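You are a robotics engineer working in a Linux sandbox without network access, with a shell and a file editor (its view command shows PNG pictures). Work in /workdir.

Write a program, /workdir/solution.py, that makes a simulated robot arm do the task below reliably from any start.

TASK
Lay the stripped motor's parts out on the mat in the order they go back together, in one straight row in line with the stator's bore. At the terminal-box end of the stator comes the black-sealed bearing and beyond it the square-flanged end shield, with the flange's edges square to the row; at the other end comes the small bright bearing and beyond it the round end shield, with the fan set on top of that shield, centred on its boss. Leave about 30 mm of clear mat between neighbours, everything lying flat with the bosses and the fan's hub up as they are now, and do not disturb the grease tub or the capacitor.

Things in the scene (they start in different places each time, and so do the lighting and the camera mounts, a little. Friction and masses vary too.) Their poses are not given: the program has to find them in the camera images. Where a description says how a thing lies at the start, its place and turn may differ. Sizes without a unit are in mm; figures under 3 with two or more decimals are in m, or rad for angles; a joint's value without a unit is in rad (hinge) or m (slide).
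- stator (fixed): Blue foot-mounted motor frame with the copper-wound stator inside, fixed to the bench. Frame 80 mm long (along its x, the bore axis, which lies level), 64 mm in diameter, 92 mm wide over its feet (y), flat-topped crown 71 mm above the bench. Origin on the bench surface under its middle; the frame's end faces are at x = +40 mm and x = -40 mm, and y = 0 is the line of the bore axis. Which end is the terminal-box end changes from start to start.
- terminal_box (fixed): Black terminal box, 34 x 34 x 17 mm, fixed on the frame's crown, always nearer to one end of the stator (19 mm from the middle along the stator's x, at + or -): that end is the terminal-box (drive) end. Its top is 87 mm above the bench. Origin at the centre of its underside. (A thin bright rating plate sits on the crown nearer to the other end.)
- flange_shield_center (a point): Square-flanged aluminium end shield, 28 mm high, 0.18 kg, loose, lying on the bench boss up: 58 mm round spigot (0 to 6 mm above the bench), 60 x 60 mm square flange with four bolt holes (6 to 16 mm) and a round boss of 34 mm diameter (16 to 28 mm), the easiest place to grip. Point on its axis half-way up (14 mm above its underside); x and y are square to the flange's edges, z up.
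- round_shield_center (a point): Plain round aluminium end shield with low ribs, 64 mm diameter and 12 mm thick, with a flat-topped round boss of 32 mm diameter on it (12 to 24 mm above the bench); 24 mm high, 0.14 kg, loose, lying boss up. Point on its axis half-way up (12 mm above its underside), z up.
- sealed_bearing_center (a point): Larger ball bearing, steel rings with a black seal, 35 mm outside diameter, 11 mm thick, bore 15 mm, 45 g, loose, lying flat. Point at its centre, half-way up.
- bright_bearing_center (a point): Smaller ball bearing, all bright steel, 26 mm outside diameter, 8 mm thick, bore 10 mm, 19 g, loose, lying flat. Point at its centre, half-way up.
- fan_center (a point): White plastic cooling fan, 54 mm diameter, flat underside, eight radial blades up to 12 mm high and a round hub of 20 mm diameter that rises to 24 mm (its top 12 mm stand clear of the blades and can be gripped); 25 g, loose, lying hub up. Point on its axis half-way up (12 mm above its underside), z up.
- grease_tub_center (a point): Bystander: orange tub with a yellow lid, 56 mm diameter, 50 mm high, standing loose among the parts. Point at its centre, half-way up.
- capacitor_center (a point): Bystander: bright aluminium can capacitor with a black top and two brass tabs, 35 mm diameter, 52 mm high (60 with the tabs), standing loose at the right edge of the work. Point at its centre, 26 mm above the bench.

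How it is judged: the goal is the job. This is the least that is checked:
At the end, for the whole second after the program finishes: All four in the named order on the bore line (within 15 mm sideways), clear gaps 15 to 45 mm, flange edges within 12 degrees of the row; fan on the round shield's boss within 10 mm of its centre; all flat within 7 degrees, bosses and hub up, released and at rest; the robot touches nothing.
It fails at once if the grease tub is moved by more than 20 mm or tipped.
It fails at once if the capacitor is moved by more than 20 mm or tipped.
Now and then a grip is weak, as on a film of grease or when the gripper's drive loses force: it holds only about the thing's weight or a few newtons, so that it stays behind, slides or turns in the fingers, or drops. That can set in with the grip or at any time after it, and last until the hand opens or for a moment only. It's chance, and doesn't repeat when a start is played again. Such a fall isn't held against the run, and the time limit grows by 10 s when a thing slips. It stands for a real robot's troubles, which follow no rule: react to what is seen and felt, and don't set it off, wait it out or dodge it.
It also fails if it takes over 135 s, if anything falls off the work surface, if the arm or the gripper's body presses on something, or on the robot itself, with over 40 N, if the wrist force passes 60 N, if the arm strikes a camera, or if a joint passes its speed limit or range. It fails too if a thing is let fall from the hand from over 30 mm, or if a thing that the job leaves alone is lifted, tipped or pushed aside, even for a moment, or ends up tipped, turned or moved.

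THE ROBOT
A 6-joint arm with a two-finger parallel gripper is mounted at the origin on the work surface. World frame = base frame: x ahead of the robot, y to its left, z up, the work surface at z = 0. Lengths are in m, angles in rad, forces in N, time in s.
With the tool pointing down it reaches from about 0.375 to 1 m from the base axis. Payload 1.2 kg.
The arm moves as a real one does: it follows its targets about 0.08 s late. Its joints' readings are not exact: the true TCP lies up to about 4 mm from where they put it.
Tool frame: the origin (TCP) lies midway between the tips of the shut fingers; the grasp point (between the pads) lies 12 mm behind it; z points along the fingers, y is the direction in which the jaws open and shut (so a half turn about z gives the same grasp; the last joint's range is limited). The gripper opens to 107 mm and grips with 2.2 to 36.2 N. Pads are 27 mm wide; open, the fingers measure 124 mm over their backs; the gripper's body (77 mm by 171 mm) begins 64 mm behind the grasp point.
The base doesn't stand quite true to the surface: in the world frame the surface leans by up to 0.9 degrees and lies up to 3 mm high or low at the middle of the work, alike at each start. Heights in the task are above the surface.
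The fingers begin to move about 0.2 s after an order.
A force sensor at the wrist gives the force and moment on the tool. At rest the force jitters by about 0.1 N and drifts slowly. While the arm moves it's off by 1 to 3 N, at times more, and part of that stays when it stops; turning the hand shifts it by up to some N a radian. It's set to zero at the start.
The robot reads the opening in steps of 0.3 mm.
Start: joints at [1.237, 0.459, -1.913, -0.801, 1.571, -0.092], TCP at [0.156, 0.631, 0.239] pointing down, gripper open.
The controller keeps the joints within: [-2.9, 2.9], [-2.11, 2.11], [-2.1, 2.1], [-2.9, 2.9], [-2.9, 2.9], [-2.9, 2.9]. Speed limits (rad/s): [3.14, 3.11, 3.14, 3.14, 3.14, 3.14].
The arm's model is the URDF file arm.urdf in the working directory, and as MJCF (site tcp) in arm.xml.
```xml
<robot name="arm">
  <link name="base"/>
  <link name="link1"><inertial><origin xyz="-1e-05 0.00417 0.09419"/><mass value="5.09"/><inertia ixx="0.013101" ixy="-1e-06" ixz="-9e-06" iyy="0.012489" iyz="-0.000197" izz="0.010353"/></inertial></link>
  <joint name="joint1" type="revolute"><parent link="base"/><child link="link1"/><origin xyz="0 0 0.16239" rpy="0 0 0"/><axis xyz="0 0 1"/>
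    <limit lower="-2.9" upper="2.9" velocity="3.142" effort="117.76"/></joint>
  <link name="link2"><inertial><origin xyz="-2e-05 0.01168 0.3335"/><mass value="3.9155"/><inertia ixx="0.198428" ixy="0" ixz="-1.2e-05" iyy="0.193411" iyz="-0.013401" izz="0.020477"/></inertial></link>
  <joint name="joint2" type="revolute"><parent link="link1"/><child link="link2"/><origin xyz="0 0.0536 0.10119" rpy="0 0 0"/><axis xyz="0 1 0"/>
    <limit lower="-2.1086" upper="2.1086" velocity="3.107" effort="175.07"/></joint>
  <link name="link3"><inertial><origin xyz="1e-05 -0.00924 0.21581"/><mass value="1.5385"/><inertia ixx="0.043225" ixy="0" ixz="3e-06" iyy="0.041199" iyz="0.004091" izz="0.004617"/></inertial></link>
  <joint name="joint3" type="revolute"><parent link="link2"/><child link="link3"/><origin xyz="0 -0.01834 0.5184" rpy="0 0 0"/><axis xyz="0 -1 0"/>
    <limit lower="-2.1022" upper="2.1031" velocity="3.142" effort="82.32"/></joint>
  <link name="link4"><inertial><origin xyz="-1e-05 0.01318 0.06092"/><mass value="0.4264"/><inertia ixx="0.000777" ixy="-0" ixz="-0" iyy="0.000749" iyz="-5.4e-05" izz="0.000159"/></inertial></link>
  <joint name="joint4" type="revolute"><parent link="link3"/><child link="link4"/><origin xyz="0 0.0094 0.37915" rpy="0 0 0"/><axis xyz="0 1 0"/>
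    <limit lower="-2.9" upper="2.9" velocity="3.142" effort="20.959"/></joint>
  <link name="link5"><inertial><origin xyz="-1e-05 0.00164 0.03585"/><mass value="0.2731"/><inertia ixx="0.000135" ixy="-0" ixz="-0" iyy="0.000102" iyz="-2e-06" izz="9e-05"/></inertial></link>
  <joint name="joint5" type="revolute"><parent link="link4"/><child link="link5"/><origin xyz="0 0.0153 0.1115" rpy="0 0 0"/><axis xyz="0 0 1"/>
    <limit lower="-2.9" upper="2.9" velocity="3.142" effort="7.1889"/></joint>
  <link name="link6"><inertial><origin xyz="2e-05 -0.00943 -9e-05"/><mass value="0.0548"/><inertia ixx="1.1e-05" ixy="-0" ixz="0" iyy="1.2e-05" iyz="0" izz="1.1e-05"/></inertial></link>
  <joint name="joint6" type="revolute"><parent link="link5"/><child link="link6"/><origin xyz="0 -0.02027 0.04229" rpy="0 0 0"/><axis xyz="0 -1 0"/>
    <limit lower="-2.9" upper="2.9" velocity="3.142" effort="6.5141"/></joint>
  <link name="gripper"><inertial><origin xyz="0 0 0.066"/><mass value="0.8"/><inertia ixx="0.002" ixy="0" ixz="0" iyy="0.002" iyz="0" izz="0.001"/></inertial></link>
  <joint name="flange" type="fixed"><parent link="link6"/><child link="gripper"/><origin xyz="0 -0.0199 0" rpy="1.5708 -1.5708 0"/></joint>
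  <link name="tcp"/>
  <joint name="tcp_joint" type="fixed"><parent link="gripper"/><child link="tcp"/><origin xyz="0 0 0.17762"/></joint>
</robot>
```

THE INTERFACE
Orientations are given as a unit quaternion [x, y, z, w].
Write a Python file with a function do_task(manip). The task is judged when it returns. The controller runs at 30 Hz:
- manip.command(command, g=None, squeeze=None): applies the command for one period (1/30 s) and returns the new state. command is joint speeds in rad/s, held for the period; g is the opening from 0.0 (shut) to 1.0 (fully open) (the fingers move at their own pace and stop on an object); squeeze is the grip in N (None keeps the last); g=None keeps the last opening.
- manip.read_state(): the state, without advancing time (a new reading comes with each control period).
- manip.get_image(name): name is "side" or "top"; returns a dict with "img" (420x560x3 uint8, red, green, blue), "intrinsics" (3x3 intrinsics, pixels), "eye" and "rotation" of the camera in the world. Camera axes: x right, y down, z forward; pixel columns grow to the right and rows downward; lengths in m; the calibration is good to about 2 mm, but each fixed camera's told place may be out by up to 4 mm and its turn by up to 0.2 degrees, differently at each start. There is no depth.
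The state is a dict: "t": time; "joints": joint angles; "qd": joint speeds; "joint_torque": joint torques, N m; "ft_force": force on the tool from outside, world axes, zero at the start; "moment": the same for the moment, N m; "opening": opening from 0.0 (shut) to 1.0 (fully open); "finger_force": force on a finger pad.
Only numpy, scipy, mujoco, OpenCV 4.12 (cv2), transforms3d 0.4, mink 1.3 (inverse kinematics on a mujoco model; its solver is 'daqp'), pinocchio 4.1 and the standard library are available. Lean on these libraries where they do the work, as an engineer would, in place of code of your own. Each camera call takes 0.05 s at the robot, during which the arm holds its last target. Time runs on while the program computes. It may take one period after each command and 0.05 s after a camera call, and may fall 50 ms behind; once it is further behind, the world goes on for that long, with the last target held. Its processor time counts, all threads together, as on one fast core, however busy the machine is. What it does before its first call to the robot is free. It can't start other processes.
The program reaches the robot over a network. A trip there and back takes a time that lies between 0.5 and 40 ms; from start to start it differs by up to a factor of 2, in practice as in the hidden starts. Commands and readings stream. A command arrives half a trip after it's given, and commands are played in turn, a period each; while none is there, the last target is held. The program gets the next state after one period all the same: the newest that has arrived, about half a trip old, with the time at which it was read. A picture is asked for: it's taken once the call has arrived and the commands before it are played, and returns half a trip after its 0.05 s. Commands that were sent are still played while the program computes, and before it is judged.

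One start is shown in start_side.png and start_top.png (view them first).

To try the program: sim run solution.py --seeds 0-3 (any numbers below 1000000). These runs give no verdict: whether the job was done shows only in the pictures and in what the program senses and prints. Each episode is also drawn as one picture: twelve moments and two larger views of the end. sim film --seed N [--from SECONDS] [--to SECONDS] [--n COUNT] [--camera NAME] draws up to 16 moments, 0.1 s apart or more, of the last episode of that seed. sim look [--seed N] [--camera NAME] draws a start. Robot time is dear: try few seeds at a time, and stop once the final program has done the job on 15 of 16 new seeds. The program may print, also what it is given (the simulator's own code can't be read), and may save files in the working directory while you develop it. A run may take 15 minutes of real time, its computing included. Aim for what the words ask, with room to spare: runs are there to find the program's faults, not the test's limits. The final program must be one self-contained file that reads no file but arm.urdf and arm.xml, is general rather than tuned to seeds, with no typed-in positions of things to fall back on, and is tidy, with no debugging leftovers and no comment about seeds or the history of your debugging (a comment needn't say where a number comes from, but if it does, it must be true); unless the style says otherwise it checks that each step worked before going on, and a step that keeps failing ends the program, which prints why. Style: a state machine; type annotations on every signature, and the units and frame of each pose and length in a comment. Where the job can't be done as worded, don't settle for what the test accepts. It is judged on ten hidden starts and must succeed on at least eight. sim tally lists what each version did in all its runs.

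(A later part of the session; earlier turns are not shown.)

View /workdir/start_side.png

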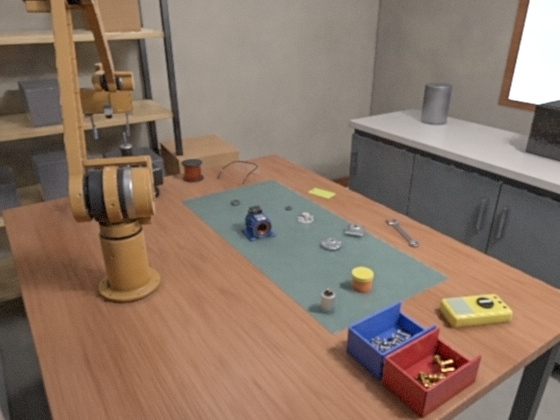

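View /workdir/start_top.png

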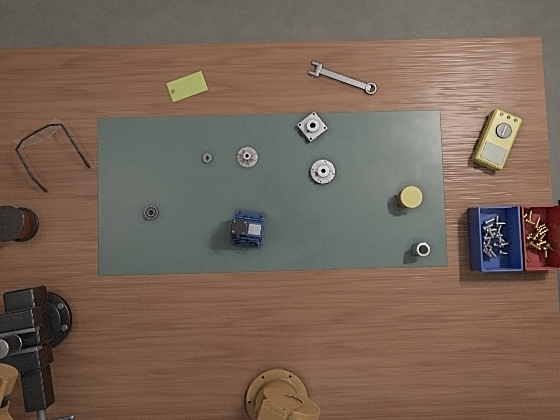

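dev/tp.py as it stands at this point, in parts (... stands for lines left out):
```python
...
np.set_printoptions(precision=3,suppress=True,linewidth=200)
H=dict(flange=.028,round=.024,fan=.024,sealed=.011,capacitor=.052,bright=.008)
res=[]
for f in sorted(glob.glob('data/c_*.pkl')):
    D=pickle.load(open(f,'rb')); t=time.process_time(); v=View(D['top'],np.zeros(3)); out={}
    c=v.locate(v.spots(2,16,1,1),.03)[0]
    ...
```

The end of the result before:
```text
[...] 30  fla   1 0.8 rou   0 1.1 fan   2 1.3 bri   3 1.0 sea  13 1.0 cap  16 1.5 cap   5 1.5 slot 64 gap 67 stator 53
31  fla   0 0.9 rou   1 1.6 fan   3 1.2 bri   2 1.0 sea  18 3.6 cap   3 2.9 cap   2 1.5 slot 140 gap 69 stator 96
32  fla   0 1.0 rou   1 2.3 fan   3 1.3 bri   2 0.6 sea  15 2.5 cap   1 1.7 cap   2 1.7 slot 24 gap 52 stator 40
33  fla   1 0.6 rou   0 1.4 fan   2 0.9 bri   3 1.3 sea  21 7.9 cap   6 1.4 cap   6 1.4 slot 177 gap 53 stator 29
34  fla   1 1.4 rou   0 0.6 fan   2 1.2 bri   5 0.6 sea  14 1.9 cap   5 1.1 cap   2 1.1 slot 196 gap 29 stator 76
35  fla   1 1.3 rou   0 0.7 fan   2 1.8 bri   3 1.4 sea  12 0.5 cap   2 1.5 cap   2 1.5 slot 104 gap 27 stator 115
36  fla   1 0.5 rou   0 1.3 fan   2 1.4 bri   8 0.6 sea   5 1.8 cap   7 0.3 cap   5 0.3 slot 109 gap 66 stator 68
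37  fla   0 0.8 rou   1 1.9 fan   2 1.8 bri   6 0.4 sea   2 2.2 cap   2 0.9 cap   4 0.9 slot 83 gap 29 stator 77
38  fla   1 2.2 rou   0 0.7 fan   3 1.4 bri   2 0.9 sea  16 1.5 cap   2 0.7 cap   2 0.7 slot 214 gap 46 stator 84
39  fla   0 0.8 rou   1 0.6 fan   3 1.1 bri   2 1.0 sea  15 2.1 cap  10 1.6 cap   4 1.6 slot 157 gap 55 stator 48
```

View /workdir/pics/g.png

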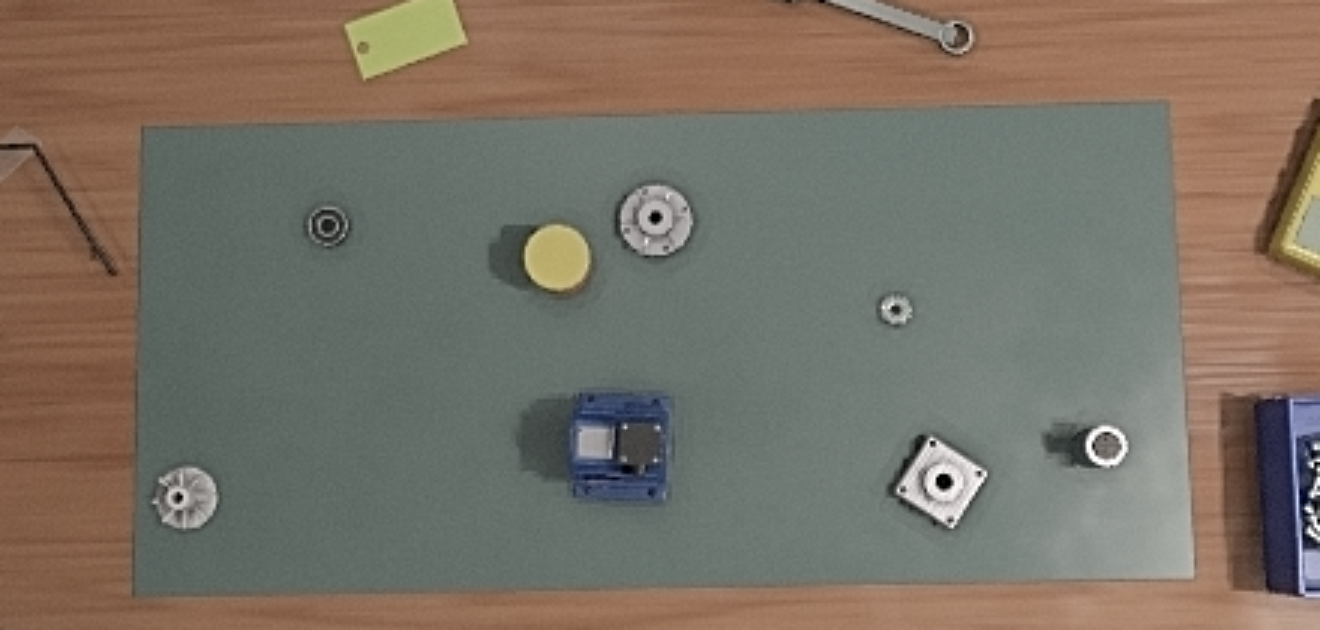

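```bash
cd /workdir; cat > solution.py <<'E'
"""Lay a stripped motor's parts out in a row along the stator's bore.

A state machine moves one part per cycle: look, choose a move, grasp, carry, set down, look again.

Lengths are in m, angles in rad, forces in N and times in s. The frames are:
  arm frame   the world (base) frame as the joint readings give it;
  seen frame  the world frame as the top camera gives it, a few mm from the arm frame; the
              difference is learnt from where the parts are seen after they are set down;
  row frame   origin under the stator's middle, x along the bore towards the terminal box;
  hand frame  origin at the TCP, x along the tool's x, y along the jaws' travel, z up.
A "height" is measured up from the work surface, whose z in the arm frame is learnt by touch.
A hand pose is (x, y, z, yaw) of the TCP in the arm frame, with the tool pointing down.
"""
from __future__ import annotations

import math
from collections import Counter
from dataclasses import dataclass
from enum import Enum, auto
from typing import Any, Callable

import cv2
import mink
import mujoco
import numpy as np
from scipy import ndimage, sparse
from scipy.sparse.csgraph import dijkstra
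from scipy.spatial import cKDTree
from scipy.spatial.transform import Rotation

Array = np.ndarray


class TaskError(Exception):
    """The job cannot go on; the message says why."""


class StepError(Exception):
    """A step went wrong in a way that a fresh look and another try may mend."""


# ---------------------------------------------------------------------------------- the things

@dataclass(frozen=True)
class Shape:
    """A thing's sizes, in m; heights are above its underside."""
    radius: float             # of the circle about its outline
    top: float
    length: float = 0.0       # that it takes up along the row
    grip_width: float = 0.0   # diameter of what the pads hold
    grip_height: float = 0.0  # of the fingertips while it is held
    squeeze: float = 0.0      # N


SHAPES: dict[str, Shape] = {
    "sealed": Shape(0.0175, 0.011, 0.035, 0.035, 0.0012, 20.0),
    "bright": Shape(0.013, 0.008, 0.026, 0.026, 0.0012, 20.0),
    "flange": Shape(0.0425, 0.028, 0.060, 0.034, 0.019, 30.0),
    "round": Shape(0.032, 0.024, 0.064, 0.032, 0.0155, 30.0),
    "fan": Shape(0.027, 0.024, 0.054, 0.020, 0.015, 20.0),
    "tub": Shape(0.029, 0.050),
    "capacitor": Shape(0.0175, 0.060),
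    "stator": Shape(0.061, 0.087, 0.080),
}
BEARINGS = ("sealed", "bright")
PARTS = (*BEARINGS, "flange", "round", "fan")
BYSTANDERS = ("tub", "capacitor")
ROW_END = {"sealed": 1, "flange": 1, "bright": -1, "round": -1}  # sign of x in the row frame
INNER = {"sealed": "stator", "flange": "sealed", "bright": "stator", "round": "bright"}
GAP = 0.030  # m of clear mat between neighbours


@dataclass(frozen=True)
class Pose:
    """Where a thing is, in the seen frame."""
    xy: Array          # m
    yaw: float = 0.0   # rad about z
    base: float = 0.0  # m, height of its underside


Scene = dict[str, Pose]
LEANING_BASE = 0.010  # m, rough height of the underside of a fan that lies against the round shield


def rot2(angle: float) -> Array:
    """Plane rotation matrix for an angle in rad."""
    cos, sin = math.cos(angle), math.sin(angle)
    return np.array([[cos, -sin], [sin, cos]])


def heading(angle: float) -> Array:
    """Plane unit vector at an angle (rad) from x."""
    return np.array([math.cos(angle), math.sin(angle)])


def bearing(xy: Array) -> float:
    """Angle (rad) of a plane vector from x."""
    return math.atan2(xy[1], xy[0])


def wrap(angle: Any, period: float) -> Any:
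    """An angle, or an array of them (rad), brought within half a period of zero."""
    return (angle + period / 2) % period - period / 2


def lattice(half_x: float, half_y: float, pitch: float) -> Array:
    """Points that fill a rectangle about the origin, edges included (m)."""
    axes = [np.linspace(-half, half, math.ceil(2 * half / pitch) + 1) for half in (half_x, half_y)]
    return np.stack(np.meshgrid(*axes, indexing="ij"), axis=-1).reshape(-1, 2)


# ---------------------------------------------------------------------------------- seeing

# An edge model has one row per sample, in the thing's own frame: x, y, z (m), the outward
# normal's x and y, a Contrast, and the sample's share of the score. A Contrast weighs the step
# from outside to inside in brightness, greyness, blueness and yellowness, and ends with how far
# to each side of the edge the picture is read (m; colour is more blurred than brightness).
Contrast = tuple[float, float, float, float, float]
BRIGHTER: Contrast = (3.0, 0.0, 0.0, 0.0, 0.0017)
DARKER: Contrast = (-1.5, 0.0, 0.0, 0.0, 0.0017)
METAL: Contrast = (2.0, 10.0, 0.0, 0.0, 0.0017)
BLUER: Contrast = (0.0, 0.0, 5.0, 0.0, 0.0035)
LESS_BLUE: Contrast = (0.0, 0.0, -5.0, 0.0, 0.0035)
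YELLOWER: Contrast = (1.5, 0.0, 0.0, 2.0, 0.003)


def edge_rows(xy: Array, z: float, normal: Array, contrast: Contrast, share: float) -> Array:
    """Edge-model rows for points xy at height z (m, the thing's frame)."""
    n = len(xy)
    return np.column_stack([xy, np.full(n, z), normal, np.tile(contrast, (n, 1)), np.full(n, share / n)])


def ring(radius: float, z: float, contrast: Contrast, share: float) -> Array:
    """A level circular edge about the thing's axis (m, its frame)."""
    angle = np.linspace(0, 2 * math.pi, max(12, round(radius * 1500)), endpoint=False)
    normal = np.column_stack([np.cos(angle), np.sin(angle)])
    return edge_rows(radius * normal, z, normal, contrast, share)


def box(x: float, half_x: float, half_y: float, z: float, contrast: Contrast, share: float) -> Array:
    """A level rectangular edge centred at (x, 0) (m, the thing's frame)."""
    sides = []
    for quarter, (out, half) in enumerate([(half_x, half_y), (half_y, half_x)] * 2):
        turn = rot2(quarter * math.pi / 2)
        xy = (lattice(0.0, half - 0.003, 0.003) + (out, 0.0)) @ turn.T + (x, 0.0)
        sides.append(edge_rows(xy, z, np.tile(turn[:, 0], (len(xy), 1)), contrast, share / 4))
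    return np.vstack(sides)


EDGES: dict[str, Array] = {
    "flange": np.vstack([box(0.0, 0.030, 0.030, 0.016, METAL, 0.75), ring(0.0065, 0.028, DARKER, 0.25)]),
    "round": np.vstack([ring(0.032, 0.012, METAL, 0.75), ring(0.005, 0.024, DARKER, 0.25)]),
    "rim": ring(0.032, 0.012, METAL, 1.0),  # what the fan leaves visible of the round shield
    "fan": np.vstack([ring(0.027, 0.003, METAL, 0.6), ring(0.0095, 0.024, BRIGHTER, 0.1),
                      ring(0.0035, 0.024, DARKER, 0.3)]),
    "hub": np.vstack([ring(0.0095, 0.024, BRIGHTER, 0.5), ring(0.0035, 0.024, DARKER, 0.5)]),
    "sealed": np.vstack([ring(0.018, 0.011, BRIGHTER, 0.2), ring(0.0143, 0.011, DARKER, 0.25),
                         ring(0.0105, 0.011, BRIGHTER, 0.3), ring(0.0065, 0.011, DARKER, 0.25)]),
    "bright": np.vstack([ring(0.0128, 0.008, METAL, 0.6), ring(0.0045, 0.008, DARKER, 0.4)]),
    "capacitor": np.vstack([ring(0.017, 0.052, BRIGHTER, 0.4), ring(0.012, 0.052, DARKER, 0.6)]),
    "tub": ring(0.028, 0.050, YELLOWER, 1.0),
    "stator": np.vstack([box(0.019, 0.017, 0.017, 0.087, LESS_BLUE, 0.2),
                         box(-0.019, 0.015, 0.013, 0.072, BRIGHTER, 0.3),
                         box(0.0, 0.040, 0.046, 0.004, BLUER, 0.5)]),
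}
MIN_FIT = {"stator": 0.4, "tub": 0.5, "capacitor": 0.5, "flange": 0.7, "round": 0.6, "rim": 0.5,
           "fan": 0.6, "hub": 0.65, "sealed": 0.55, "bright": 0.55}


class View:
    """The mean of a few pictures from the top camera, with the means to measure in it."""

    def __init__(self, shots: list[dict], mat: Array | None) -> None:
        """`mat` holds the mat's corners (m, seen frame), or None to find them."""
        self.eye = np.asarray(shots[0]["eye"], float)  # m, seen frame
        self.matrix = np.asarray(shots[0]["intrinsics"]) @ Rotation.from_quat(shots[0]["rotation"]).as_matrix().T
        red, green, blue = cv2.split(np.mean([shot["img"] for shot in shots], axis=0, dtype=np.float32))
        level = (red + green + blue) / 3 + 10
        greenness = (green - red) / level
        self.size = greenness.shape  # pixels
        self.mat = self._find_mat(greenness) if mat is None else mat
        grey = float(np.median(greenness[self._mask(0.0)])) - 0.14
        self.channels = [np.log(level), -np.minimum(np.abs(greenness - grey), 0.2),
                         np.maximum((blue - green) / level, 0.0), np.maximum((green - blue) / level, 0.0)]
        self.features = cv2.merge(self.channels)
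        self.searched = self._mask(0.04)

    def _project(self, xy: Array, height: Array | float) -> Array:
        """Pixels of points at xy and a height (m, seen frame)."""
        z = np.broadcast_to(height, xy.shape[:-1])[..., None]
        ray = (np.concatenate([xy, z], axis=-1) - self.eye) @ self.matrix.T
        return ray[..., :2] / ray[..., 2:]

    def _locate(self, pixels: Array, height: float) -> Array:
        """Where the pixels' rays pass a height (m, seen frame)."""
        ray = np.column_stack([pixels, np.ones(len(pixels))]) @ np.linalg.inv(self.matrix).T
        return self.eye[:2] + (height - self.eye[2]) * ray[:, :2] / ray[:, 2:]

    def _find_mat(self, greenness: Array) -> Array:
        """Corners (m, seen frame) of the largest patch that the reddish bench top surrounds."""
        patch = (cv2.GaussianBlur(greenness, (0, 0), 1.0) > -0.06).astype(np.uint8)
        patch = cv2.morphologyEx(patch, cv2.MORPH_OPEN, np.ones((9, 9), np.uint8))
        contours = cv2.findContours(patch, cv2.RETR_EXTERNAL, cv2.CHAIN_APPROX_SIMPLE)[0]
        inner = [c for c in contours if c.min() > 0 and np.all(c.max(axis=(0, 1)) + 1 < self.size[::-1])]
        if not inner:
            raise StepError("the mat is not in the picture")
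        outline = self._locate(max(inner, key=cv2.contourArea)[:, 0].astype(float), 0.0)
        return cv2.boxPoints(cv2.minAreaRect(outline.astype(np.float32))).astype(float)

    def _mask(self, border: float) -> Array:
        """The pixels of the mat and of a border (m) about it."""
        corners = self.mat + border * np.sign(self.mat - self.mat.mean(axis=0))
        mask = np.zeros(self.size, np.uint8)
        cv2.fillConvexPoly(mask, np.round(self._project(corners, 0.0)).astype(np.int32), 1)
        return mask > 0

    def _sample(self, xy: Array, height: Array | float) -> Array:
        """The features at a 2-D array of points at xy and a height (m, seen frame)."""
        return cv2.remap(self.features, self._project(xy, height).astype(np.float32), None,
                         cv2.INTER_CUBIC, borderMode=cv2.BORDER_REPLICATE)

    def _score(self, edges: Array, poses: Array, base: float) -> Array:
        """How well (at most 1) the edges fit at each pose: rows of x, y (m) and yaw (rad), seen frame."""
        cos, sin = np.cos(poses[:, 2:]), np.sin(poses[:, 2:])
        readings = []
        for sign in (-1, 1):
            x, y = (edges[:, :2] + sign * edges[:, 9:10] * edges[:, 3:5]).T
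            xy = np.stack([poses[:, :1] + cos * x - sin * y, poses[:, 1:2] + sin * x + cos * y], axis=-1)
            readings.append(self._sample(xy, edges[:, 2] + base))
        return np.tanh(np.einsum("pek,ek->pe", readings[0] - readings[1], edges[:, 5:9])) @ edges[:, 10]

    def _refine(self, edges: Array, pose: Array, turn: float, base: float) -> tuple[Array, float]:
        """Pattern search from a pose (x, y, yaw; seen frame) with a first step in yaw of `turn` (rad)."""
        pattern = np.array([(*xy, yaw) for xy in lattice(0.002, 0.002, 0.002) for yaw in sorted({-turn, 0.0, turn})])
        for scale in (1.0, 1.0, 0.5, 0.5, 0.5, 0.25, 0.25, 0.12):
            poses = pose + scale * pattern
            scores = self._score(edges, poses, base)
            pose = poses[scores.argmax()]
        return pose, float(scores.max())

    def _candidates(self, model: str, base: float) -> Array:
        """Places (m, seen frame) where a matched filter finds a model's topmost edges, best first."""
        edges = EDGES[model][EDGES[model][:, 2] == EDGES[model][:, 2].max()]
        height, middle, reach = edges[0, 2] + base, self.mat.mean(axis=0), 16  # m, m, pixels
        kernel = np.zeros((2 * reach + 1, 2 * reach + 1, 4), np.float32)
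        for sign in (-1, 1):
            points = middle + edges[:, :2] + sign * edges[:, 9:10] * edges[:, 3:5]
            u, v = np.round(self._project(points, height) - self._project(middle, height) + reach).astype(int).T
            np.add.at(kernel, (v, u), -sign * edges[:, 5:9] * edges[:, 10:])
        response = sum(cv2.filter2D(channel, -1, kernel[..., k])
                       for k, channel in enumerate(self.channels) if kernel[..., k].any())
        rows, cols = np.nonzero((response == cv2.dilate(response, np.ones((5, 5), np.uint8))) & self.searched)
        order = np.argsort(-response[rows, cols])[:200]
        return self._locate(np.column_stack([cols, rows])[order], height)

    def fit(self, model: str, places: Array, yaws: Array | None = None, base: float = 0.0) -> Pose | None:
        """A model's best pose from trial places (m) and yaws (rad), seen frame; None if it fits badly."""
        if not len(places):
            return None
        yaws, turn = (np.zeros(1), 0.0) if yaws is None else (yaws, float(yaws[1] - yaws[0]) / 3)
        poses = np.array([(*xy, yaw) for xy in places for yaw in yaws])
        starts = poses[np.argsort(-self._score(EDGES[model], poses, base))[:3]]
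        pose, score = max((self._refine(EDGES[model], start, turn, base) for start in starts), key=lambda r: r[1])
        return Pose(pose[:2], float(pose[2]), base) if score >= MIN_FIT[model] else None

    def find(self, name: str, known: Scene) -> Pose | None:
        """Search the mat, outside the things already known, for a thing that stands on it."""
        places = self._candidates(name, 0.0)
        for other, pose in known.items():
            places = places[np.linalg.norm(places - pose.xy, axis=1) > 0.8 * SHAPES[other].radius + 0.005]
        return self.fit(name, places[:30], np.radians(np.arange(0, 90, 9)) if name == "flange" else None)

    def find_fan_on(self, shield: Pose) -> Pose | None:
        """The fan where it lies on the round shield's boss, or against the shield."""
        for base, reach in ((SHAPES["round"].top, 0.016), (LEANING_BASE, 0.060)):  # m
            places = self._candidates("hub", base)
            fan = self.fit("hub", places[np.linalg.norm(places - shield.xy, axis=1) < reach], base=base)
            if fan is not None:
                return fan
        return None

    def find_stator(self) -> Pose | None:
        """The stator, its yaw towards the terminal box: the mean of its outline's and its fins' directions."""
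        blue = cv2.GaussianBlur(self.channels[2] * self._mask(0.0), (0, 0), 16)
        middle = self._locate(np.array([cv2.minMaxLoc(blue)[3]], float), 0.03)
        pose = self.fit("stator", middle + lattice(0.02, 0.02, 0.005), np.radians(np.arange(0, 360, 10)))
        if pose is None:
            return None
        pose = self.fit("stator", pose.xy[None], pose.yaw + np.radians(np.arange(-6, 7, 2))) or pose
        grid = lattice(0.030, 0.056, 0.0005).reshape(121, -1, 2)[::3]
        yaws = pose.yaw + np.radians(np.arange(-3.0, 3.1, 0.25))
        profiles = [self._sample(pose.xy + grid @ rot2(yaw).T, 0.035)[..., 0].mean(axis=0) for yaw in yaws]
        fins = yaws[np.argmax(np.sum(np.diff(profiles) ** 2, axis=1))]
        return Pose(pose.xy, (pose.yaw + float(fins)) / 2)


def seen(name: str, pose: Pose | None) -> Pose:
    """The pose that a search gave; a search that gave none is a failed step."""
    if pose is None:
        raise StepError(f"'{name}' is not to be seen standing or lying as it should")
    return pose


def find_fixtures(view: View) -> Scene:
    """The things that stay where they are."""
    scene = {"stator": seen("stator", view.find_stator())}
    for name in BYSTANDERS:
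        scene[name] = seen(name, view.find(name, scene))
    return scene


def find_parts(view: View, before: Scene) -> Scene:
    """The scene with all the loose parts found afresh."""
    scene = {name: pose for name, pose in before.items() if name not in PARTS}
    scene["flange"] = seen("flange", view.find("flange", scene))
    shield = view.fit("rim", before["round"].xy[None]) if "round" in before else None
    scene["round"] = seen("round", shield or view.find("round", scene))
    scene["fan"] = seen("fan", view.find("fan", scene) or view.find_fan_on(scene["round"]))
    for name in BEARINGS:
        scene[name] = seen(name, view.find(name, scene))
    return scene


# ---------------------------------------------------------------------------------- calibration

class SmoothField:
    """Kalman estimate of a small vector (m) that varies smoothly over the mat."""

    def __init__(self, centre: Array, size: int, spread: tuple[float, float, float, float]) -> None:
        """`spread`: prior deviation of the value at the centre (m), its slopes, and its curvature in y (1/m)."""
        self.centre, self.size = centre, size
        self.mean = np.zeros(4 * size)
        self.covariance = np.diag(np.tile(spread, size) ** 2)

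    def basis(self, xy: Array) -> Array:
        """The matrix that turns the coefficients into the value at xy (m)."""
        x, y = xy - self.centre
        return np.kron(np.eye(self.size), [1.0, x, y, y * y])

    def at(self, xy: Array) -> Array:
        """The value (m) at xy (m)."""
        return self.basis(xy) @ self.mean

    def doubt(self, xy: Array) -> float:
        """The value's largest standard deviation (m) at xy (m)."""
        basis = self.basis(xy)
        return math.sqrt(np.linalg.eigvalsh(basis @ self.covariance @ basis.T).max())

    def observe(self, rows: Array, values: Array, noise: float) -> None:
        """Take in rows @ coefficients = values +- noise (m), unless that is far from what is expected."""
        surprise = values - rows @ self.mean
        weight = np.linalg.inv(rows @ self.covariance @ rows.T + noise ** 2 * np.eye(len(rows)))
        if surprise @ weight @ surprise < 16:
            gain = self.covariance @ rows.T @ weight
            self.mean = self.mean + gain @ surprise
            self.covariance = self.covariance - gain @ rows @ self.covariance


# ---------------------------------------------------------------------------------- planning

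REACH = (0.37, 0.715)  # m from the base axis, within which the folded wrist points straight down
ROOMY = 0.020          # m, clearance beyond which more is worth nothing
TIGHT = 0.004          # m, the least clearance that a grasp or a set-down may have
CARRY_HEIGHT = 0.022   # m, under a carried part when it passes over nothing


def outline(name: str, pose: Pose) -> Array:
    """Points that fill a thing from above: x, y and the height of its top there (m, seen frame)."""
    shape = SHAPES[name]
    if name == "stator":  # the frame with its feet, and the terminal box with its cable gland
        patches = [(lattice(0.041, 0.046, 0.005), 0.073), (lattice(0.017, 0.028, 0.005) + (0.019, 0.0), shape.top)]
    elif name == "flange":
        patches = [(lattice(0.030, 0.030, 0.005), shape.top)]
    else:
        square = lattice(shape.radius, shape.radius, 0.005)
        patches = [(square * shape.radius / np.maximum(np.linalg.norm(square, axis=1), shape.radius)[:, None],
                    shape.top)]
    return np.vstack([np.column_stack([pose.xy + xy @ rot2(pose.yaw).T, np.full(len(xy), pose.base + top)])
                      for xy, top in patches])


def hand_clearance(obstacles: Array, xy: Array, tips: float, opening: float, yaws: Array) -> Array:
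    """Clearance (m, at most ROOMY) from outline points of the hand at xy (m, seen frame), for each yaw (rad).

    `tips` is the fingertips' height and `opening` the gap between the pads (m).
    """
    near = obstacles[np.linalg.norm(obstacles[:, :2] - xy, axis=1) < 0.13]
    dx, dy = (near[:, :2] - xy).T
    cos, sin = np.cos(yaws)[:, None], np.sin(yaws)[:, None]
    x, y = cos * dx + sin * dy, cos * dy - sin * dx
    clearance = np.full(len(yaws), ROOMY)
    # The fingers, then the body with the camera on its side: centre x, half sizes, underside (m, hand frame).
    for centre, half_x, half_y, under in ((0.0, 0.0135, opening / 2 + 0.0085, 0.0), (-0.018, 0.042, 0.086, 0.076)):
        across = np.hypot(np.maximum(np.abs(x - centre) - half_x, 0), np.maximum(np.abs(y) - half_y, 0))
        clearance = np.minimum(clearance, np.maximum(across, tips + under - near[:, 2]).min(axis=1, initial=ROOMY))
    return clearance


def crowding(clearance: Any) -> Any:
    """The cost of a clearance, or of an array of them (m)."""
    return 10 * (1 - np.minimum(clearance, ROOMY) / ROOMY) ** 2


@dataclass(frozen=True)
class Move:
    """One part's move; the poses are in the seen frame."""
    name: str
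    start: Pose
    goal: Pose
    pick_yaw: float   # rad, of the hand
    place_yaw: float  # rad, of the hand
    opening: float    # m, between the pads on the way down to the part
    cost: float


class Planner:
    """Judges one scene (seen frame) and plans the next move in it."""

    RELEASE_PLAY = 0.007  # m between each pad and the part once it is let go

    def __init__(self, scene: Scene, mat: Array, tolerance: float) -> None:
        """`mat`: its corners (m, seen frame); `tolerance`: the error (m) left alone in a gap or off the line."""
        self.scene, self.tolerance = scene, tolerance
        self.low, self.high = mat.min(axis=0), mat.max(axis=0)  # m, seen frame
        self.outlines = {name: outline(name, pose) for name, pose in scene.items()}
        # Whatever stands on the bench beyond the mat is taken for a fence.
        half = (self.high - self.low) / 2 + 0.05
        fence = lattice(*half, 0.01)
        fence = fence[np.any(np.abs(fence) > half - 0.001, axis=1)] + (self.low + self.high) / 2
        self.outlines["fence"] = np.column_stack([fence, np.full(len(fence), 0.075)])

    def obstacles(self, *ignored: str) -> Array:
        """The outline points of everything but the named things."""
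        return np.vstack([points for name, points in self.outlines.items() if name not in ignored])

    def in_row(self, name: str) -> Array:
        """A thing's place (m, row frame)."""
        stator = self.scene["stator"]
        return rot2(-stator.yaw) @ (self.scene[name].xy - stator.xy)

    def slot(self, name: str) -> float:
        """The x (m, row frame) that leaves GAP to the inner neighbour, or to that neighbour's slot."""
        inner = INNER[name]
        origin = self.in_row(inner)[0] if inner == "stator" or self.placed(inner) else self.slot(inner)
        return origin + ROW_END[name] * (SHAPES[inner].length / 2 + GAP + SHAPES[name].length / 2)

    def skew(self) -> float:
        """The angle (rad) between the flange's edges and the row."""
        return wrap(self.scene["flange"].yaw - self.scene["stator"].yaw, math.pi / 2)

    def fan_offset(self) -> float:
        """The distance (m) between the axes of the fan and the round shield."""
        return float(np.linalg.norm(self.scene["fan"].xy - self.scene["round"].xy))

    def placed(self, name: str) -> bool:
        """Whether a part lies where it should."""
        if name == "fan":
            return (self.scene["fan"].base == SHAPES["round"].top and self.fan_offset() < 0.7 * self.tolerance
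                    and self.placed("round"))
        error = np.abs(self.in_row(name) - (self.slot(name), 0.0)).max()
        return error < self.tolerance and (name != "flange" or abs(self.skew()) < math.radians(6))

    def room(self, name: str, pose: Pose, obstacles: Array) -> float:
        """The clearance (m) of a part at a pose from outline points."""
        return float(cKDTree(obstacles[:, :2]).query(outline(name, pose)[:, :2])[0].min())

    def goal(self, name: str) -> Pose:
        """Where a part belongs, eased a few mm away from a bystander that stands close to there."""
        if name == "fan":
            return Pose(self.scene["round"].xy, base=SHAPES["round"].top)
        stator, bystanders = self.scene["stator"], np.vstack([self.outlines[other] for other in BYSTANDERS])
        options = []
        for shift in lattice(0.004, 0.004, 0.004):
            pose = Pose(stator.xy + rot2(stator.yaw) @ (shift + (self.slot(name), 0.0)), stator.yaw)
            options.append((crowding(self.room(name, pose, bystanders)) + 200 * np.linalg.norm(shift), pose))
        return min(options, key=lambda option: option[0])[1]

    def plan(self, name: str, goal: Pose) -> Move | None:
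        """The move to a goal with the roomiest hand yaws and the least turn, or None if there is no room."""
        shape, start = SHAPES[name], self.scene[name]
        if name == "round" and self.scene["fan"].base > 0:
            return None
        around_start = self.obstacles(name, "round") if start.base else self.obstacles(name)
        around_goal = self.obstacles(name, "round") if goal.base else self.obstacles(name)
        room = self.room(name, goal, around_goal)
        if room < TIGHT:
            return None
        picks = Arm.free_yaws(start.xy)
        if name == "flange":  # only turns that bring its edges square to the goal
            turns = wrap(goal.yaw - start.yaw, math.pi / 2) + np.arange(-2, 3) * math.pi / 2
        else:
            turns = np.arange(-24, 25) * Arm.YAW_STEP
        places, index = np.unique(np.round(picks[:, None] + turns, 6), return_inverse=True)
        place_room = hand_clearance(around_goal, goal.xy, goal.base + shape.grip_height,
                                    shape.grip_width + 2 * self.RELEASE_PLAY, places)
        usable = (place_room >= TIGHT) & (np.abs(places - Arm.middle_yaw(goal.xy)) <= Arm.YAW_RANGE)
        place_cost = np.where(usable, crowding(place_room), np.inf)[index.reshape(len(picks), -1)]
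        best = None
        for play, play_cost in ((0.014, 0.0), (0.010, 0.7), (0.007, 2.5)):  # m on each side of the part
            opening = shape.grip_width + 2 * play
            pick_room = hand_clearance(around_start, start.xy, start.base + shape.grip_height, opening, picks)
            pick_cost = np.where(pick_room >= TIGHT, crowding(pick_room), np.inf)
            pick_cost += 0.15 * np.abs(picks - Arm.middle_yaw(start.xy)) + play_cost + crowding(room)
            if start.base == LEANING_BASE:  # jaws that close along the lean bring the fan upright
                pick_cost += 5 * np.abs(np.cos(picks - bearing(start.xy - self.scene["round"].xy)))
            cost = pick_cost[:, None] + place_cost + 0.4 * np.abs(turns)
            i, j = np.unravel_index(cost.argmin(), cost.shape)
            if cost[i, j] < (best.cost if best else np.inf):
                best = Move(name, start, goal, picks[i], picks[i] + turns[j], opening, cost[i, j])
        return best

    def park(self, name: str) -> Move | None:
        """A move to a free spot nearby, clear of the row."""
        stator = self.scene["stator"]
        spots = lattice(*((self.high - self.low) / 2 - 0.05), 0.02) + (self.low + self.high) / 2
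        radius = np.linalg.norm(spots, axis=1)
        row = np.abs((spots - stator.xy) @ rot2(stator.yaw))
        free = cKDTree(self.obstacles(name)[:, :2]).query(spots)[0] > SHAPES[name].radius + 0.03
        spots = spots[free & (radius > REACH[0]) & (radius < REACH[1] - 0.03) & np.any(row > (0.27, 0.10), axis=1)]
        for spot in spots[np.argsort(np.linalg.norm(spots - self.scene[name].xy, axis=1))[:10]]:
            move = self.plan(name, Pose(spot, stator.yaw))
            if move is not None:
                return move
        return None

    def next_move(self) -> Move | None:
        """The next move, or None when the job is done. A part in another's way is parked if need be."""
        todo = [name for name in PARTS if not self.placed(name)]
        if not todo:
            return None
        ready = [name for name in todo if name != "fan" or not {"bright", "round"} & set(todo)]
        goals = {name: self.goal(name) for name in ready}
        in_the_way = Counter(other for name in ready for other in todo if other != name
                             and self.room(name, goals[name], self.outlines[other]) < 0.012)
        moves = [self.plan(name, goals[name]) for name in ready
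                 if all(self.room(name, goals[name], self.outlines[other]) >= 0.012 for other in todo if other != name)]
        if any(moves):  # bearings come early, as their grasp feels where the surface is
            return min(filter(None, moves), key=lambda move: move.cost + 0.5 * PARTS.index(move.name))
        if self.scene["fan"].base > 0:
            in_the_way["fan"] += len(PARTS)
        for name in sorted(todo, key=lambda name: -in_the_way[name]):
            move = self.park(name)
            if move is not None:
                return move
        raise TaskError(f"there is no room to move any of {todo}")

    def route(self, move: Move) -> tuple[Array, float]:
        """A way round the other things (m, seen frame), and the height (m) to carry the part's underside at."""
        shape, pitch = SHAPES[move.name], 0.01
        sweep = max(shape.radius, math.hypot(shape.grip_width / 2 + 0.0085, 0.0135))  # m, of part and fingers
        nodes = np.stack(np.meshgrid(*map(np.arange, self.low, self.high, (pitch, pitch)), indexing="ij"), axis=-1)
        number = np.arange(nodes.size // 2).reshape(nodes.shape[:2])
        nodes = nodes.reshape(-1, 2)
        radius = np.linalg.norm(nodes, axis=1)
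        price = 1 + 200 * np.maximum(np.maximum(radius - REACH[1] + 0.02, REACH[0] - radius), 0)
        price += 100 * np.maximum(0.03 - np.minimum(nodes - self.low, self.high - nodes).min(axis=1), 0)
        trees = {name: cKDTree(points[:, :2]) for name, points in self.outlines.items()
                 if name not in (move.name, "fence")}
        for name, tree in trees.items():
            clearance = tree.query(nodes, distance_upper_bound=sweep + 0.06)[0] - sweep
            berth = 0.06 if name in BYSTANDERS else 0.035  # m
            price += 8 * np.maximum(1 - clearance / berth, 0) ** 2 + (clearance < 0.006) * 1000 * SHAPES[name].top
        inner = number[2:-2, 2:-2].ravel()
        steps = [(i, j) for i in range(-2, 3) for j in range(-2, 3) if math.gcd(i, j) == 1]
        a = np.tile(inner, len(steps))
        b = np.concatenate([inner + i * number.shape[1] + j for i, j in steps])
        weights = np.linalg.norm(nodes[a] - nodes[b], axis=1) * (price[a] + price[b])
        first, last = (inner[np.linalg.norm(nodes[inner] - pose.xy, axis=1).argmin()] for pose in (move.start, move.goal))
        previous = dijkstra(sparse.csr_matrix((weights, (a, b)), shape=(len(nodes),) * 2),
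                            indices=last, return_predecessors=True)[1]
        chain = [first]
        while chain[-1] != last:
            chain.append(previous[chain[-1]])
        path = np.vstack([move.start.xy, nodes[chain[1:-1]], move.goal.xy])
        path[1:-1] = ndimage.gaussian_filter1d(path, 1.0, axis=0, mode="nearest")[1:-1]
        crossed = [self.outlines[name][:, 2].max() + 0.010 for name, tree in trees.items()
                   if tree.query(path)[0].min() < sweep + TIGHT]
        return path, max([CARRY_HEIGHT, *crossed])


# ---------------------------------------------------------------------------------- the arm

class Arm:
    """Smooth, force-guarded motion with the wrist folded back under the forearm.

    With the tool pointing down, joint 3's range keeps the unfolded wrist of the start pose more
    than 0.6 m from the base axis; the folded wrist covers the work.
    """

    PERIOD = 1 / 30              # s
    MAX_OPENING = 0.107          # m
    JOINT_SPEEDS = np.array([1.5, 1.2, 1.6, 2.0, 2.0, 2.2])  # rad/s
    FOLDED = np.array([0.0, 0.7, -1.7, 2.3, -math.pi / 2, 0.0])  # rad, a first guess for the folded wrist
    YAW_STEP = math.radians(7.5)
    YAW_RANGE = 2.5              # rad to each side of the yaw at which joint 6 is near zero

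    def __init__(self, manip: Any) -> None:
        self.manip = manip
        model = mujoco.MjModel.from_xml_path("arm.xml")
        model.jnt_range[:] += (0.04, -0.04)
        self.solver = mink.Configuration(model)
        self.limits = [mink.ConfigurationLimit(model)]
        # At the edge of the reach the tool leans a little rather than miss the place.
        self.task = mink.FrameTask("tcp", "site", position_cost=1.0, orientation_cost=0.02, lm_damping=0.1)
        self.state = manip.read_state()
        self.target = np.array(self.state["joints"])  # rad, the joint angles last ordered

    @staticmethod
    def middle_yaw(xy: Array) -> float:
        """The hand yaw (rad) at xy (m, arm frame) that puts joint 6 near the middle of its range."""
        return math.pi + bearing(xy)

    @classmethod
    def free_yaws(cls, xy: Array) -> Array:
        """The hand yaws (rad) that can be had at xy (m, arm frame)."""
        return cls.middle_yaw(xy) + np.arange(-cls.YAW_RANGE, cls.YAW_RANGE, cls.YAW_STEP)

    @property
    def opening(self) -> float:
        """The gap between the pads (m)."""
        return self.state["opening"] * self.MAX_OPENING

    def pose_at(self, joints: Array) -> Array:
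        """The hand pose for joint angles (rad) of the folded wrist."""
        self.solver.update(joints)
        position = self.solver.get_transform_frame_to_world("tcp", "site").translation()
        return np.append(position, math.pi + joints[0] - joints[5])

    @property
    def pose(self) -> Array:
        """The hand pose last ordered."""
        return self.pose_at(self.target)

    def solve(self, pose: Array, joints: Array) -> Array:
        """Joint angles (rad) for a hand pose, starting from nearby ones."""
        down = mink.SO3.from_rpy_radians(math.pi, 0.0, pose[3])
        self.task.set_target(mink.SE3.from_rotation_and_translation(down, pose[:3]))
        self.solver.update(joints)
        for _ in range(40):
            step = mink.solve_ik(self.solver, [self.task], 1.0, "daqp", limits=self.limits)
            self.solver.integrate_inplace(step, 1.0)
            if np.abs(step).max() < 0.002:
                break
        if np.linalg.norm(self.task.compute_error(self.solver)[:3]) > 0.003:
            raise TaskError(f"the hand cannot reach {np.round(pose, 3)}")
        return self.solver.q

    def step(self, joints: Array) -> None:
        """Order joint angles (rad) for the next period."""
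        self.state = self.manip.command((joints - self.target) / self.PERIOD)
        self.target = joints

    def wait(self, seconds: float) -> None:
        """Hold still."""
        for _ in range(round(seconds / self.PERIOD)):
            self.step(self.target)

    def order_jaws(self, opening: float, squeeze: float | None = None) -> None:
        """Start the fingers towards an opening (m), with a squeeze (N)."""
        self.state = self.manip.command(np.zeros(6), opening / self.MAX_OPENING, squeeze)

    def await_jaws(self, opening: float) -> None:
        """Wait until the fingers have come to an opening (m)."""
        for _ in range(45):
            if abs(self.opening - opening) < 0.003:
                return
            self.step(self.target)
        raise StepError(f"the fingers stay at {self.opening * 1000:.0f} mm")

    def close_jaws(self, squeeze: float) -> None:
        """Close with a squeeze (N) and wait until the fingers rest."""
        self.order_jaws(0.0, squeeze)
        self.wait(0.3)
        openings = []
        while len(openings) < 5 or (np.ptp(openings[-5:]) > 0.0005 and len(openings) < 45):
            self.step(self.target)
            openings.append(self.opening)

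    def _timed(self, joints: Array, least_times: Array, ramp: float) -> Array:
        """A joint path (rad) sampled once a period, its legs taking at least `least_times`, eased over `ramp` (s)."""
        legs = np.maximum(least_times, (np.abs(np.diff(joints, axis=0)) / self.JOINT_SPEEDS).max(axis=1))
        knots = np.append(0.0, np.cumsum(legs + 1e-6))
        window = np.hanning(round(ramp / self.PERIOD) + 2)[1:-1]
        times = np.arange(2 - len(window), math.ceil(knots[-1] / self.PERIOD) + len(window)) * self.PERIOD
        return np.column_stack([np.convolve(np.interp(times, knots, angles), window / window.sum(), "valid")
                                for angles in joints.T])

    def _along(self, poses: Array, speed: float, ramp: float) -> Array:
        """Joint angles (rad), one row a period, from here through hand poses at up to `speed` (m/s)."""
        corners = np.vstack([self.pose, poses])
        dense = [corners[0]]
        for start, end in zip(corners, corners[1:]):
            count = math.ceil(max(np.linalg.norm(end[:3] - start[:3]) / 0.025, abs(end[3] - start[3]) / 0.3, 1))
            dense.extend(np.linspace(start, end, count + 1)[1:])
        joints = [self.target]
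        for pose in dense[1:]:
            joints.append(self.solve(pose, joints[-1]))
        return self._timed(np.array(joints), np.linalg.norm(np.diff(dense, axis=0)[:, :3], axis=1) / speed, ramp)

    def _play(self, samples: Array, limit: float, watch: Callable[[], None] | None = None) -> None:
        """Play joint samples (rad). If the wrist force changes by over `limit` (N), go back a little and fail."""
        force = np.array(self.state["ft_force"])
        for i, joints in enumerate(samples):
            self.step(joints)
            if np.linalg.norm(self.state["ft_force"] - force) > limit:
                for earlier in samples[max(i - 8, 0):i][::-1]:
                    self.step(earlier)
                raise StepError("the hand met something on its way")
            if watch is not None:
                watch()

    def follow(self, poses: Array, speed: float, watch: Callable[[], None] | None = None) -> None:
        """Move through hand poses at up to `speed` (m/s), calling `watch` each period."""
        self._play(self._along(poses, speed, 0.4), 20.0, watch)

    def go_to_level(self, z: float, speed: float, watch: Callable[[], None] | None = None) -> None:
        """Move straight up or down to z (m, arm frame) at up to `speed` (m/s), calling `watch` each period."""
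        pose = self.pose
        limit = 12.0 if z < pose[2] else 50.0  # N
        pose[2] = z
        self._play(self._along(pose[None], speed, 0.3), limit, watch)

    def swing(self, pose: Array) -> None:
        """Travel round the base, high over the things, to a hand pose."""
        ends = [(np.linalg.norm(p[:2]), bearing(p), p[2], p[3]) for p in (self.pose, pose)]
        arc = np.linspace(*ends, 12)[1:]
        poses = np.column_stack([arc[:, 0] * np.cos(arc[:, 1]), arc[:, 0] * np.sin(arc[:, 1]), arc[:, 2:]])
        self._play(self._along(poses, 0.9, 0.5), 30.0)

    def fold(self, pose: Array) -> None:
        """Fold the wrist back, in the air, ending at a hand pose."""
        joints = self.solve(pose, self.FOLDED + (bearing(pose), 0, 0, 0, 0, 0))
        self._play(self._timed(np.array([self.target, joints]), np.zeros(1), 0.5), 30.0)

    def feel_down(self, floor: float) -> float | None:
        """Creep down until something bears the hand; the z of that, or None on reaching `floor` (m, arm frame)."""
        self.wait(0.1)
        pose = self.pose
        pose[2] = floor
        samples = self._along(pose[None], 0.015, 0.1)
        forces = [self.state["ft_force"][2]]
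        for joints in [*samples, *[samples[-1]] * 4]:
            self.step(joints)
            forces.append(self.state["ft_force"][2])
            if forces[-1] - np.median(forces[-12:-1]) > 3.0 or forces[-1] - forces[0] > 8.0:
                return float(self.pose_at(self.state["joints"])[2])
        return None


# ---------------------------------------------------------------------------------- the job

class State(Enum):
    SURVEY = auto()
    CHOOSE = auto()
    APPROACH = auto()
    GRASP = auto()
    CARRY = auto()
    SET_DOWN = auto()
    RECOVER = auto()
    WITHDRAW = auto()
    INSPECT = auto()
    DONE = auto()


class Job:
    """The state machine. Each state's method does one step, checks it and returns the next state."""

    TRAVEL_LEVEL = 0.125  # m, arm frame: the fingertips clear everything on the mat
    MAX_TRIES = 5         # moves of one part, or failed looks in a row
    HURRY_TIME = 95.0     # s, after which small errors are left alone

    def __init__(self, manip: Any) -> None:
        self.manip = manip
        self.arm = Arm(manip)
        self.scene: Scene = {}
        self.mat: Array                # m, its corners in the seen frame
        self.surface: SmoothField      # m, the surface's z in the arm frame
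        self.shift: SmoothField        # m, seen frame minus arm frame
        self.planner: Planner
        self.move: Move
        self.picked: Array             # hand pose at which the part was gripped
        self.released: Array | None = None  # hand pose at which it was set down, if all went as planned
        self.tries: Counter[str] = Counter()

    def run(self) -> None:
        """Step through the states until the job is done; a TaskError ends it early."""
        steps: dict[State, Callable[[], State]] = {
            State.SURVEY: self.survey, State.CHOOSE: self.choose, State.APPROACH: self.approach,
            State.GRASP: self.grasp, State.CARRY: self.carry, State.SET_DOWN: self.set_down,
            State.RECOVER: self.recover, State.WITHDRAW: self.withdraw, State.INSPECT: self.inspect}
        state, failures = State.SURVEY, 0
        while state is not State.DONE:
            try:
                state, failures = steps[state](), 0
            except StepError as error:
                self.say(f"{state.name} failed: {error}")
                failures += 1
                if failures >= self.MAX_TRIES:
                    raise TaskError(f"{state.name} keeps failing: {error}") from error
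                if state in (State.APPROACH, State.GRASP, State.CARRY, State.SET_DOWN):
                    state = State.RECOVER

    def say(self, text: str) -> None:
        """Print a line of the log."""
        print(f"{self.arm.state['t']:6.1f} s  {text}")

    def look(self, mat: Array | None) -> View:
        """A fresh view; `mat` holds the mat's corners (m, seen frame) if they are known."""
        return View([self.manip.get_image("top") for _ in range(3)], mat)

    def lookout(self) -> Array:
        """The hand pose, on the side where the arm now is, that leaves the mat in the camera's view."""
        xy = 0.47 * heading(math.copysign(1.1, self.arm.target[0]))  # m, arm frame
        return np.array([*xy, 0.2, Arm.middle_yaw(xy)])

    def to_arm(self, xy: Array) -> Array:
        """A place (m) in the seen frame, in the arm frame."""
        return xy - self.shift.at(xy)

    def level(self, xy: Array, height: float) -> float:
        """The z (m, arm frame) of a height (m) at xy (m, seen frame)."""
        return float(self.surface.at(xy)[0]) + height

    def touch(self, xy: Array, height: float, slack: float = 0.0) -> float:
        """Lower the hand onto something that stops the fingertips at about a height (m) over xy (m, seen frame).

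        `slack` (m) widens the search. Returns the z of the contact (m, arm frame).
        """
        expected, margin = self.level(xy, height), 2.5 * self.surface.doubt(xy) + 0.003 + slack
        self.arm.go_to_level(min(expected + margin, self.arm.pose[2]), 0.2)
        contact = self.arm.feel_down(expected - margin - 0.002)
        if contact is None:
            raise StepError("nothing was felt under the hand")
        return contact

    def learn_surface(self, xy: Array, z: float, noise: float) -> None:
        """Take in that the surface at xy (m, seen frame) is at z +- noise (m, arm frame)."""
        self.surface.observe(self.surface.basis(xy), np.array([z]), noise)

    def learn_shift(self, now: Pose) -> None:
        """Compare where the part was let go with where it is seen.

        The jaws centre a part along their travel; across it, the part keeps the offset it was gripped with.
        """
        start = self.move.start.xy
        pick_x, (place_x, place_y) = heading(self.picked[3]), rot2(self.released[3]).T
        rows = np.array([place_y @ self.shift.basis(now.xy),
                         place_x @ self.shift.basis(now.xy) - pick_x @ self.shift.basis(start)])
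        miss = now.xy - self.released[:2]
        self.shift.observe(rows, np.array([place_y @ miss, place_x @ miss - pick_x @ (start - self.picked[:2])]), 0.001)

    def check_hold(self) -> None:
        """Fail the step if the fingers have closed on the place where the part was."""
        if self.arm.opening < SHAPES[self.move.name].grip_width - 0.005:
            raise StepError(f"'{self.move.name}' slipped from the fingers")

    def survey(self) -> State:
        """Find everything from the start pose, then fold the wrist."""
        view = self.look(None)
        self.mat, self.scene = view.mat, find_parts(view, find_fixtures(view))
        self.surface = SmoothField(self.mat.mean(axis=0), 1, (0.003, 0.012, 0.012, 0.008))
        self.shift = SmoothField(self.mat.mean(axis=0), 2, (0.004, 0.005, 0.005, 0.008))
        self.arm.fold(self.lookout())
        return State.CHOOSE

    def choose(self) -> State:
        """Pick the next move, or finish."""
        self.planner = Planner(self.scene, self.mat, 0.007 if self.arm.state["t"] < self.HURRY_TIME else 0.010)
        move = self.planner.next_move()
        if move is None:
            self.report()
            return State.DONE
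        self.tries[move.name] += 1
        if self.tries[move.name] > self.MAX_TRIES:
            raise TaskError(f"'{move.name}' is still not in its place after {self.MAX_TRIES} tries")
        self.move, self.released = move, None
        self.say(f"moving '{move.name}' from {np.round(move.start.xy, 3)} to {np.round(move.goal.xy, 3)}")
        return State.APPROACH

    def approach(self) -> State:
        """Bring the open fingers down on both sides of the part, feeling for the height where it is in doubt."""
        move, arm = self.move, self.arm
        shape, xy, leaning = SHAPES[move.name], move.start.xy, move.start.base == LEANING_BASE
        feel_top = move.name not in BEARINGS and (leaning or self.surface.doubt(xy) > 0.0013)
        arm.order_jaws(0.0 if feel_top else move.opening, 10.0)
        arm.swing(np.array([*self.to_arm(xy), self.TRAVEL_LEVEL, move.pick_yaw]))
        if feel_top:
            top = self.touch(xy, move.start.base + shape.top, 0.012 if leaning else 0.0)
            if not leaning:
                self.learn_surface(xy, top - move.start.base - shape.top, 0.0005)
            arm.go_to_level(top + 0.003, 0.05)
            arm.order_jaws(move.opening)
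            arm.await_jaws(move.opening)
            arm.go_to_level(top - shape.top + shape.grip_height, 0.05)
        elif move.name in BEARINGS:
            surface = self.touch(xy, 0.0)
            self.learn_surface(xy, surface, 0.0005)
            arm.go_to_level(surface + shape.grip_height, 0.05)
        else:
            arm.go_to_level(self.level(xy, move.start.base + shape.top + 0.004), 0.2)
            arm.go_to_level(self.level(xy, move.start.base + shape.grip_height), 0.04)
        return State.GRASP

    def grasp(self) -> State:
        """Close the fingers and check that they hold the right width."""
        shape = SHAPES[self.move.name]
        self.arm.close_jaws(shape.squeeze)
        if abs(self.arm.opening - shape.grip_width) > 0.004:
            self.arm.order_jaws(self.move.opening)
            self.arm.await_jaws(self.move.opening)
            raise StepError(f"the fingers did not close on the width of '{self.move.name}'")
        self.picked = self.arm.pose
        return State.CARRY

    def carry(self) -> State:
        """Lift the part and take it round the other things, low over the mat."""
        move, shape = self.move, SHAPES[self.move.name]
        path, height = self.planner.route(move)
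        run = np.append(0.0, np.cumsum(np.linalg.norm(np.diff(path, axis=0), axis=1) + 1e-6))
        yaws = np.interp(run / run[-1], (0.1, 0.85), (move.pick_yaw, move.place_yaw))
        poses = np.array([(*self.to_arm(xy), self.level(xy, height + shape.grip_height), yaw)
                          for xy, yaw in zip(path, yaws)])
        poses[0, :2] = self.picked[:2]
        self.arm.go_to_level(poses[0, 2], 0.12, self.check_hold)
        self.arm.follow(poses[1:], 0.3, self.check_hold)
        return State.SET_DOWN

    def set_down(self) -> State:
        """Lower the part until it is borne, and let go."""
        move = self.move
        tips = move.goal.base + self.picked[2] - self.level(move.start.xy, move.start.base)  # m, height at contact
        contact = self.touch(move.goal.xy, tips, 0.008 if move.start.base == LEANING_BASE else 0.0)
        self.arm.go_to_level(contact, 0.05)
        self.check_hold()
        if move.start.base != LEANING_BASE:
            self.learn_surface(move.goal.xy, contact - tips, 0.0008)
            self.released = self.arm.pose
        self.release()
        return State.WITHDRAW

    def release(self) -> None:
        """Open the fingers just clear of the part."""
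        opening = max(self.arm.opening, SHAPES[self.move.name].grip_width) + 2 * Planner.RELEASE_PLAY
        self.arm.order_jaws(min(opening, Arm.MAX_OPENING))
        self.arm.await_jaws(min(opening, Arm.MAX_OPENING))

    def recover(self) -> State:
        """After a failed step, put down whatever the fingers still hold, right where they are."""
        self.released = None
        self.arm.wait(0.4)
        if self.arm.opening > 0.003 and self.arm.state["finger_force"] > 0.5:
            contact = self.arm.feel_down(self.level(self.arm.pose[:2], -0.005))
            if contact is not None:
                self.arm.go_to_level(contact, 0.05)
            self.release()
        return State.WITHDRAW

    def withdraw(self) -> State:
        """Rise straight up and swing out of the camera's view."""
        self.arm.go_to_level(self.TRAVEL_LEVEL, 0.3)
        self.arm.swing(self.lookout())
        return State.INSPECT

    def inspect(self) -> State:
        """See where the parts are now, and learn from the last move."""
        before = dict(self.scene)
        if self.move.name == "round":
            del before["round"]
        self.scene = find_parts(self.look(self.mat), before)
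        if self.released is not None:
            self.learn_shift(self.scene[self.move.name])
        return State.CHOOSE

    def report(self) -> None:
        """Print the layout as last seen."""
        for name in ROW_END:
            x, y = self.planner.in_row(name)
            gap = GAP + ROW_END[name] * (x - self.planner.slot(name))
            self.say(f"'{name}': gap {gap * 1000:.1f} mm, {y * 1000:+.1f} mm off the bore line")
        self.say(f"done: flange {math.degrees(self.planner.skew()):+.1f} degrees to the row, "
                 f"fan {self.planner.fan_offset() * 1000:.1f} mm from the boss's centre")


def do_task(manip: Any) -> None:
    """Do the job, or print why it could not be done."""
    try:
        Job(manip).run()
    except TaskError as error:
        print(f"stopped: {error}")
E
cat > dev/tp.py <<'E'
import sys,glob,pickle,time; sys.path.insert(0,'.')
import solution as S; from solution import *
np.set_printoptions(precision=3,suppress=True,linewidth=200)
sc=[]; orig=View._refine
def rf(self,e,p,t,b):
    r=orig(self,e,p,t,b); n=[k for k in EDGES if EDGES[k] is e][0]; best[n]=max(best.get(n,0),r[1]); return r
View._refine=rf
for i,f in enumerate(sorted(glob.glob('data/c_*.pkl'))):
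    D=pickle.load(open(f,'rb')); t=time.process_time(); best={}
    try:
        v=View(D['top'][:3],None); fx=find_fixtures(v); t1=time.process_time(); s=find_parts(v,fx); t2=time.process_time()
    except StepError as e: print(i,'FAIL',e,best); continue
    sc.append(best); o=''; tm=0
    for k in range(12):
        t3=time.process_time(); P=Planner(s,v.mat,.007); m=P.next_move()
        if m is None: break
        path,h=P.route(m); tm=max(tm,time.process_time()-t3)
        o+=' %s(c%.1f o%d h%d L%d)'%(m.name[:3],m.cost,(m.opening-SHAPES[m.name].grip_width)*500+.1,h*1e3,np.linalg.norm(np.diff(path,axis=0),axis=1).sum()*100)
        s=dict(s); s[m.name]=m.goal
    print(i,k,o,'| %.2f %.2f %.2f'%(t1-t,t2-t1,tm))
print({k:round(min(b[k] for b in sc),2) for k in sc[0]})
E
python dev/tp.py
```

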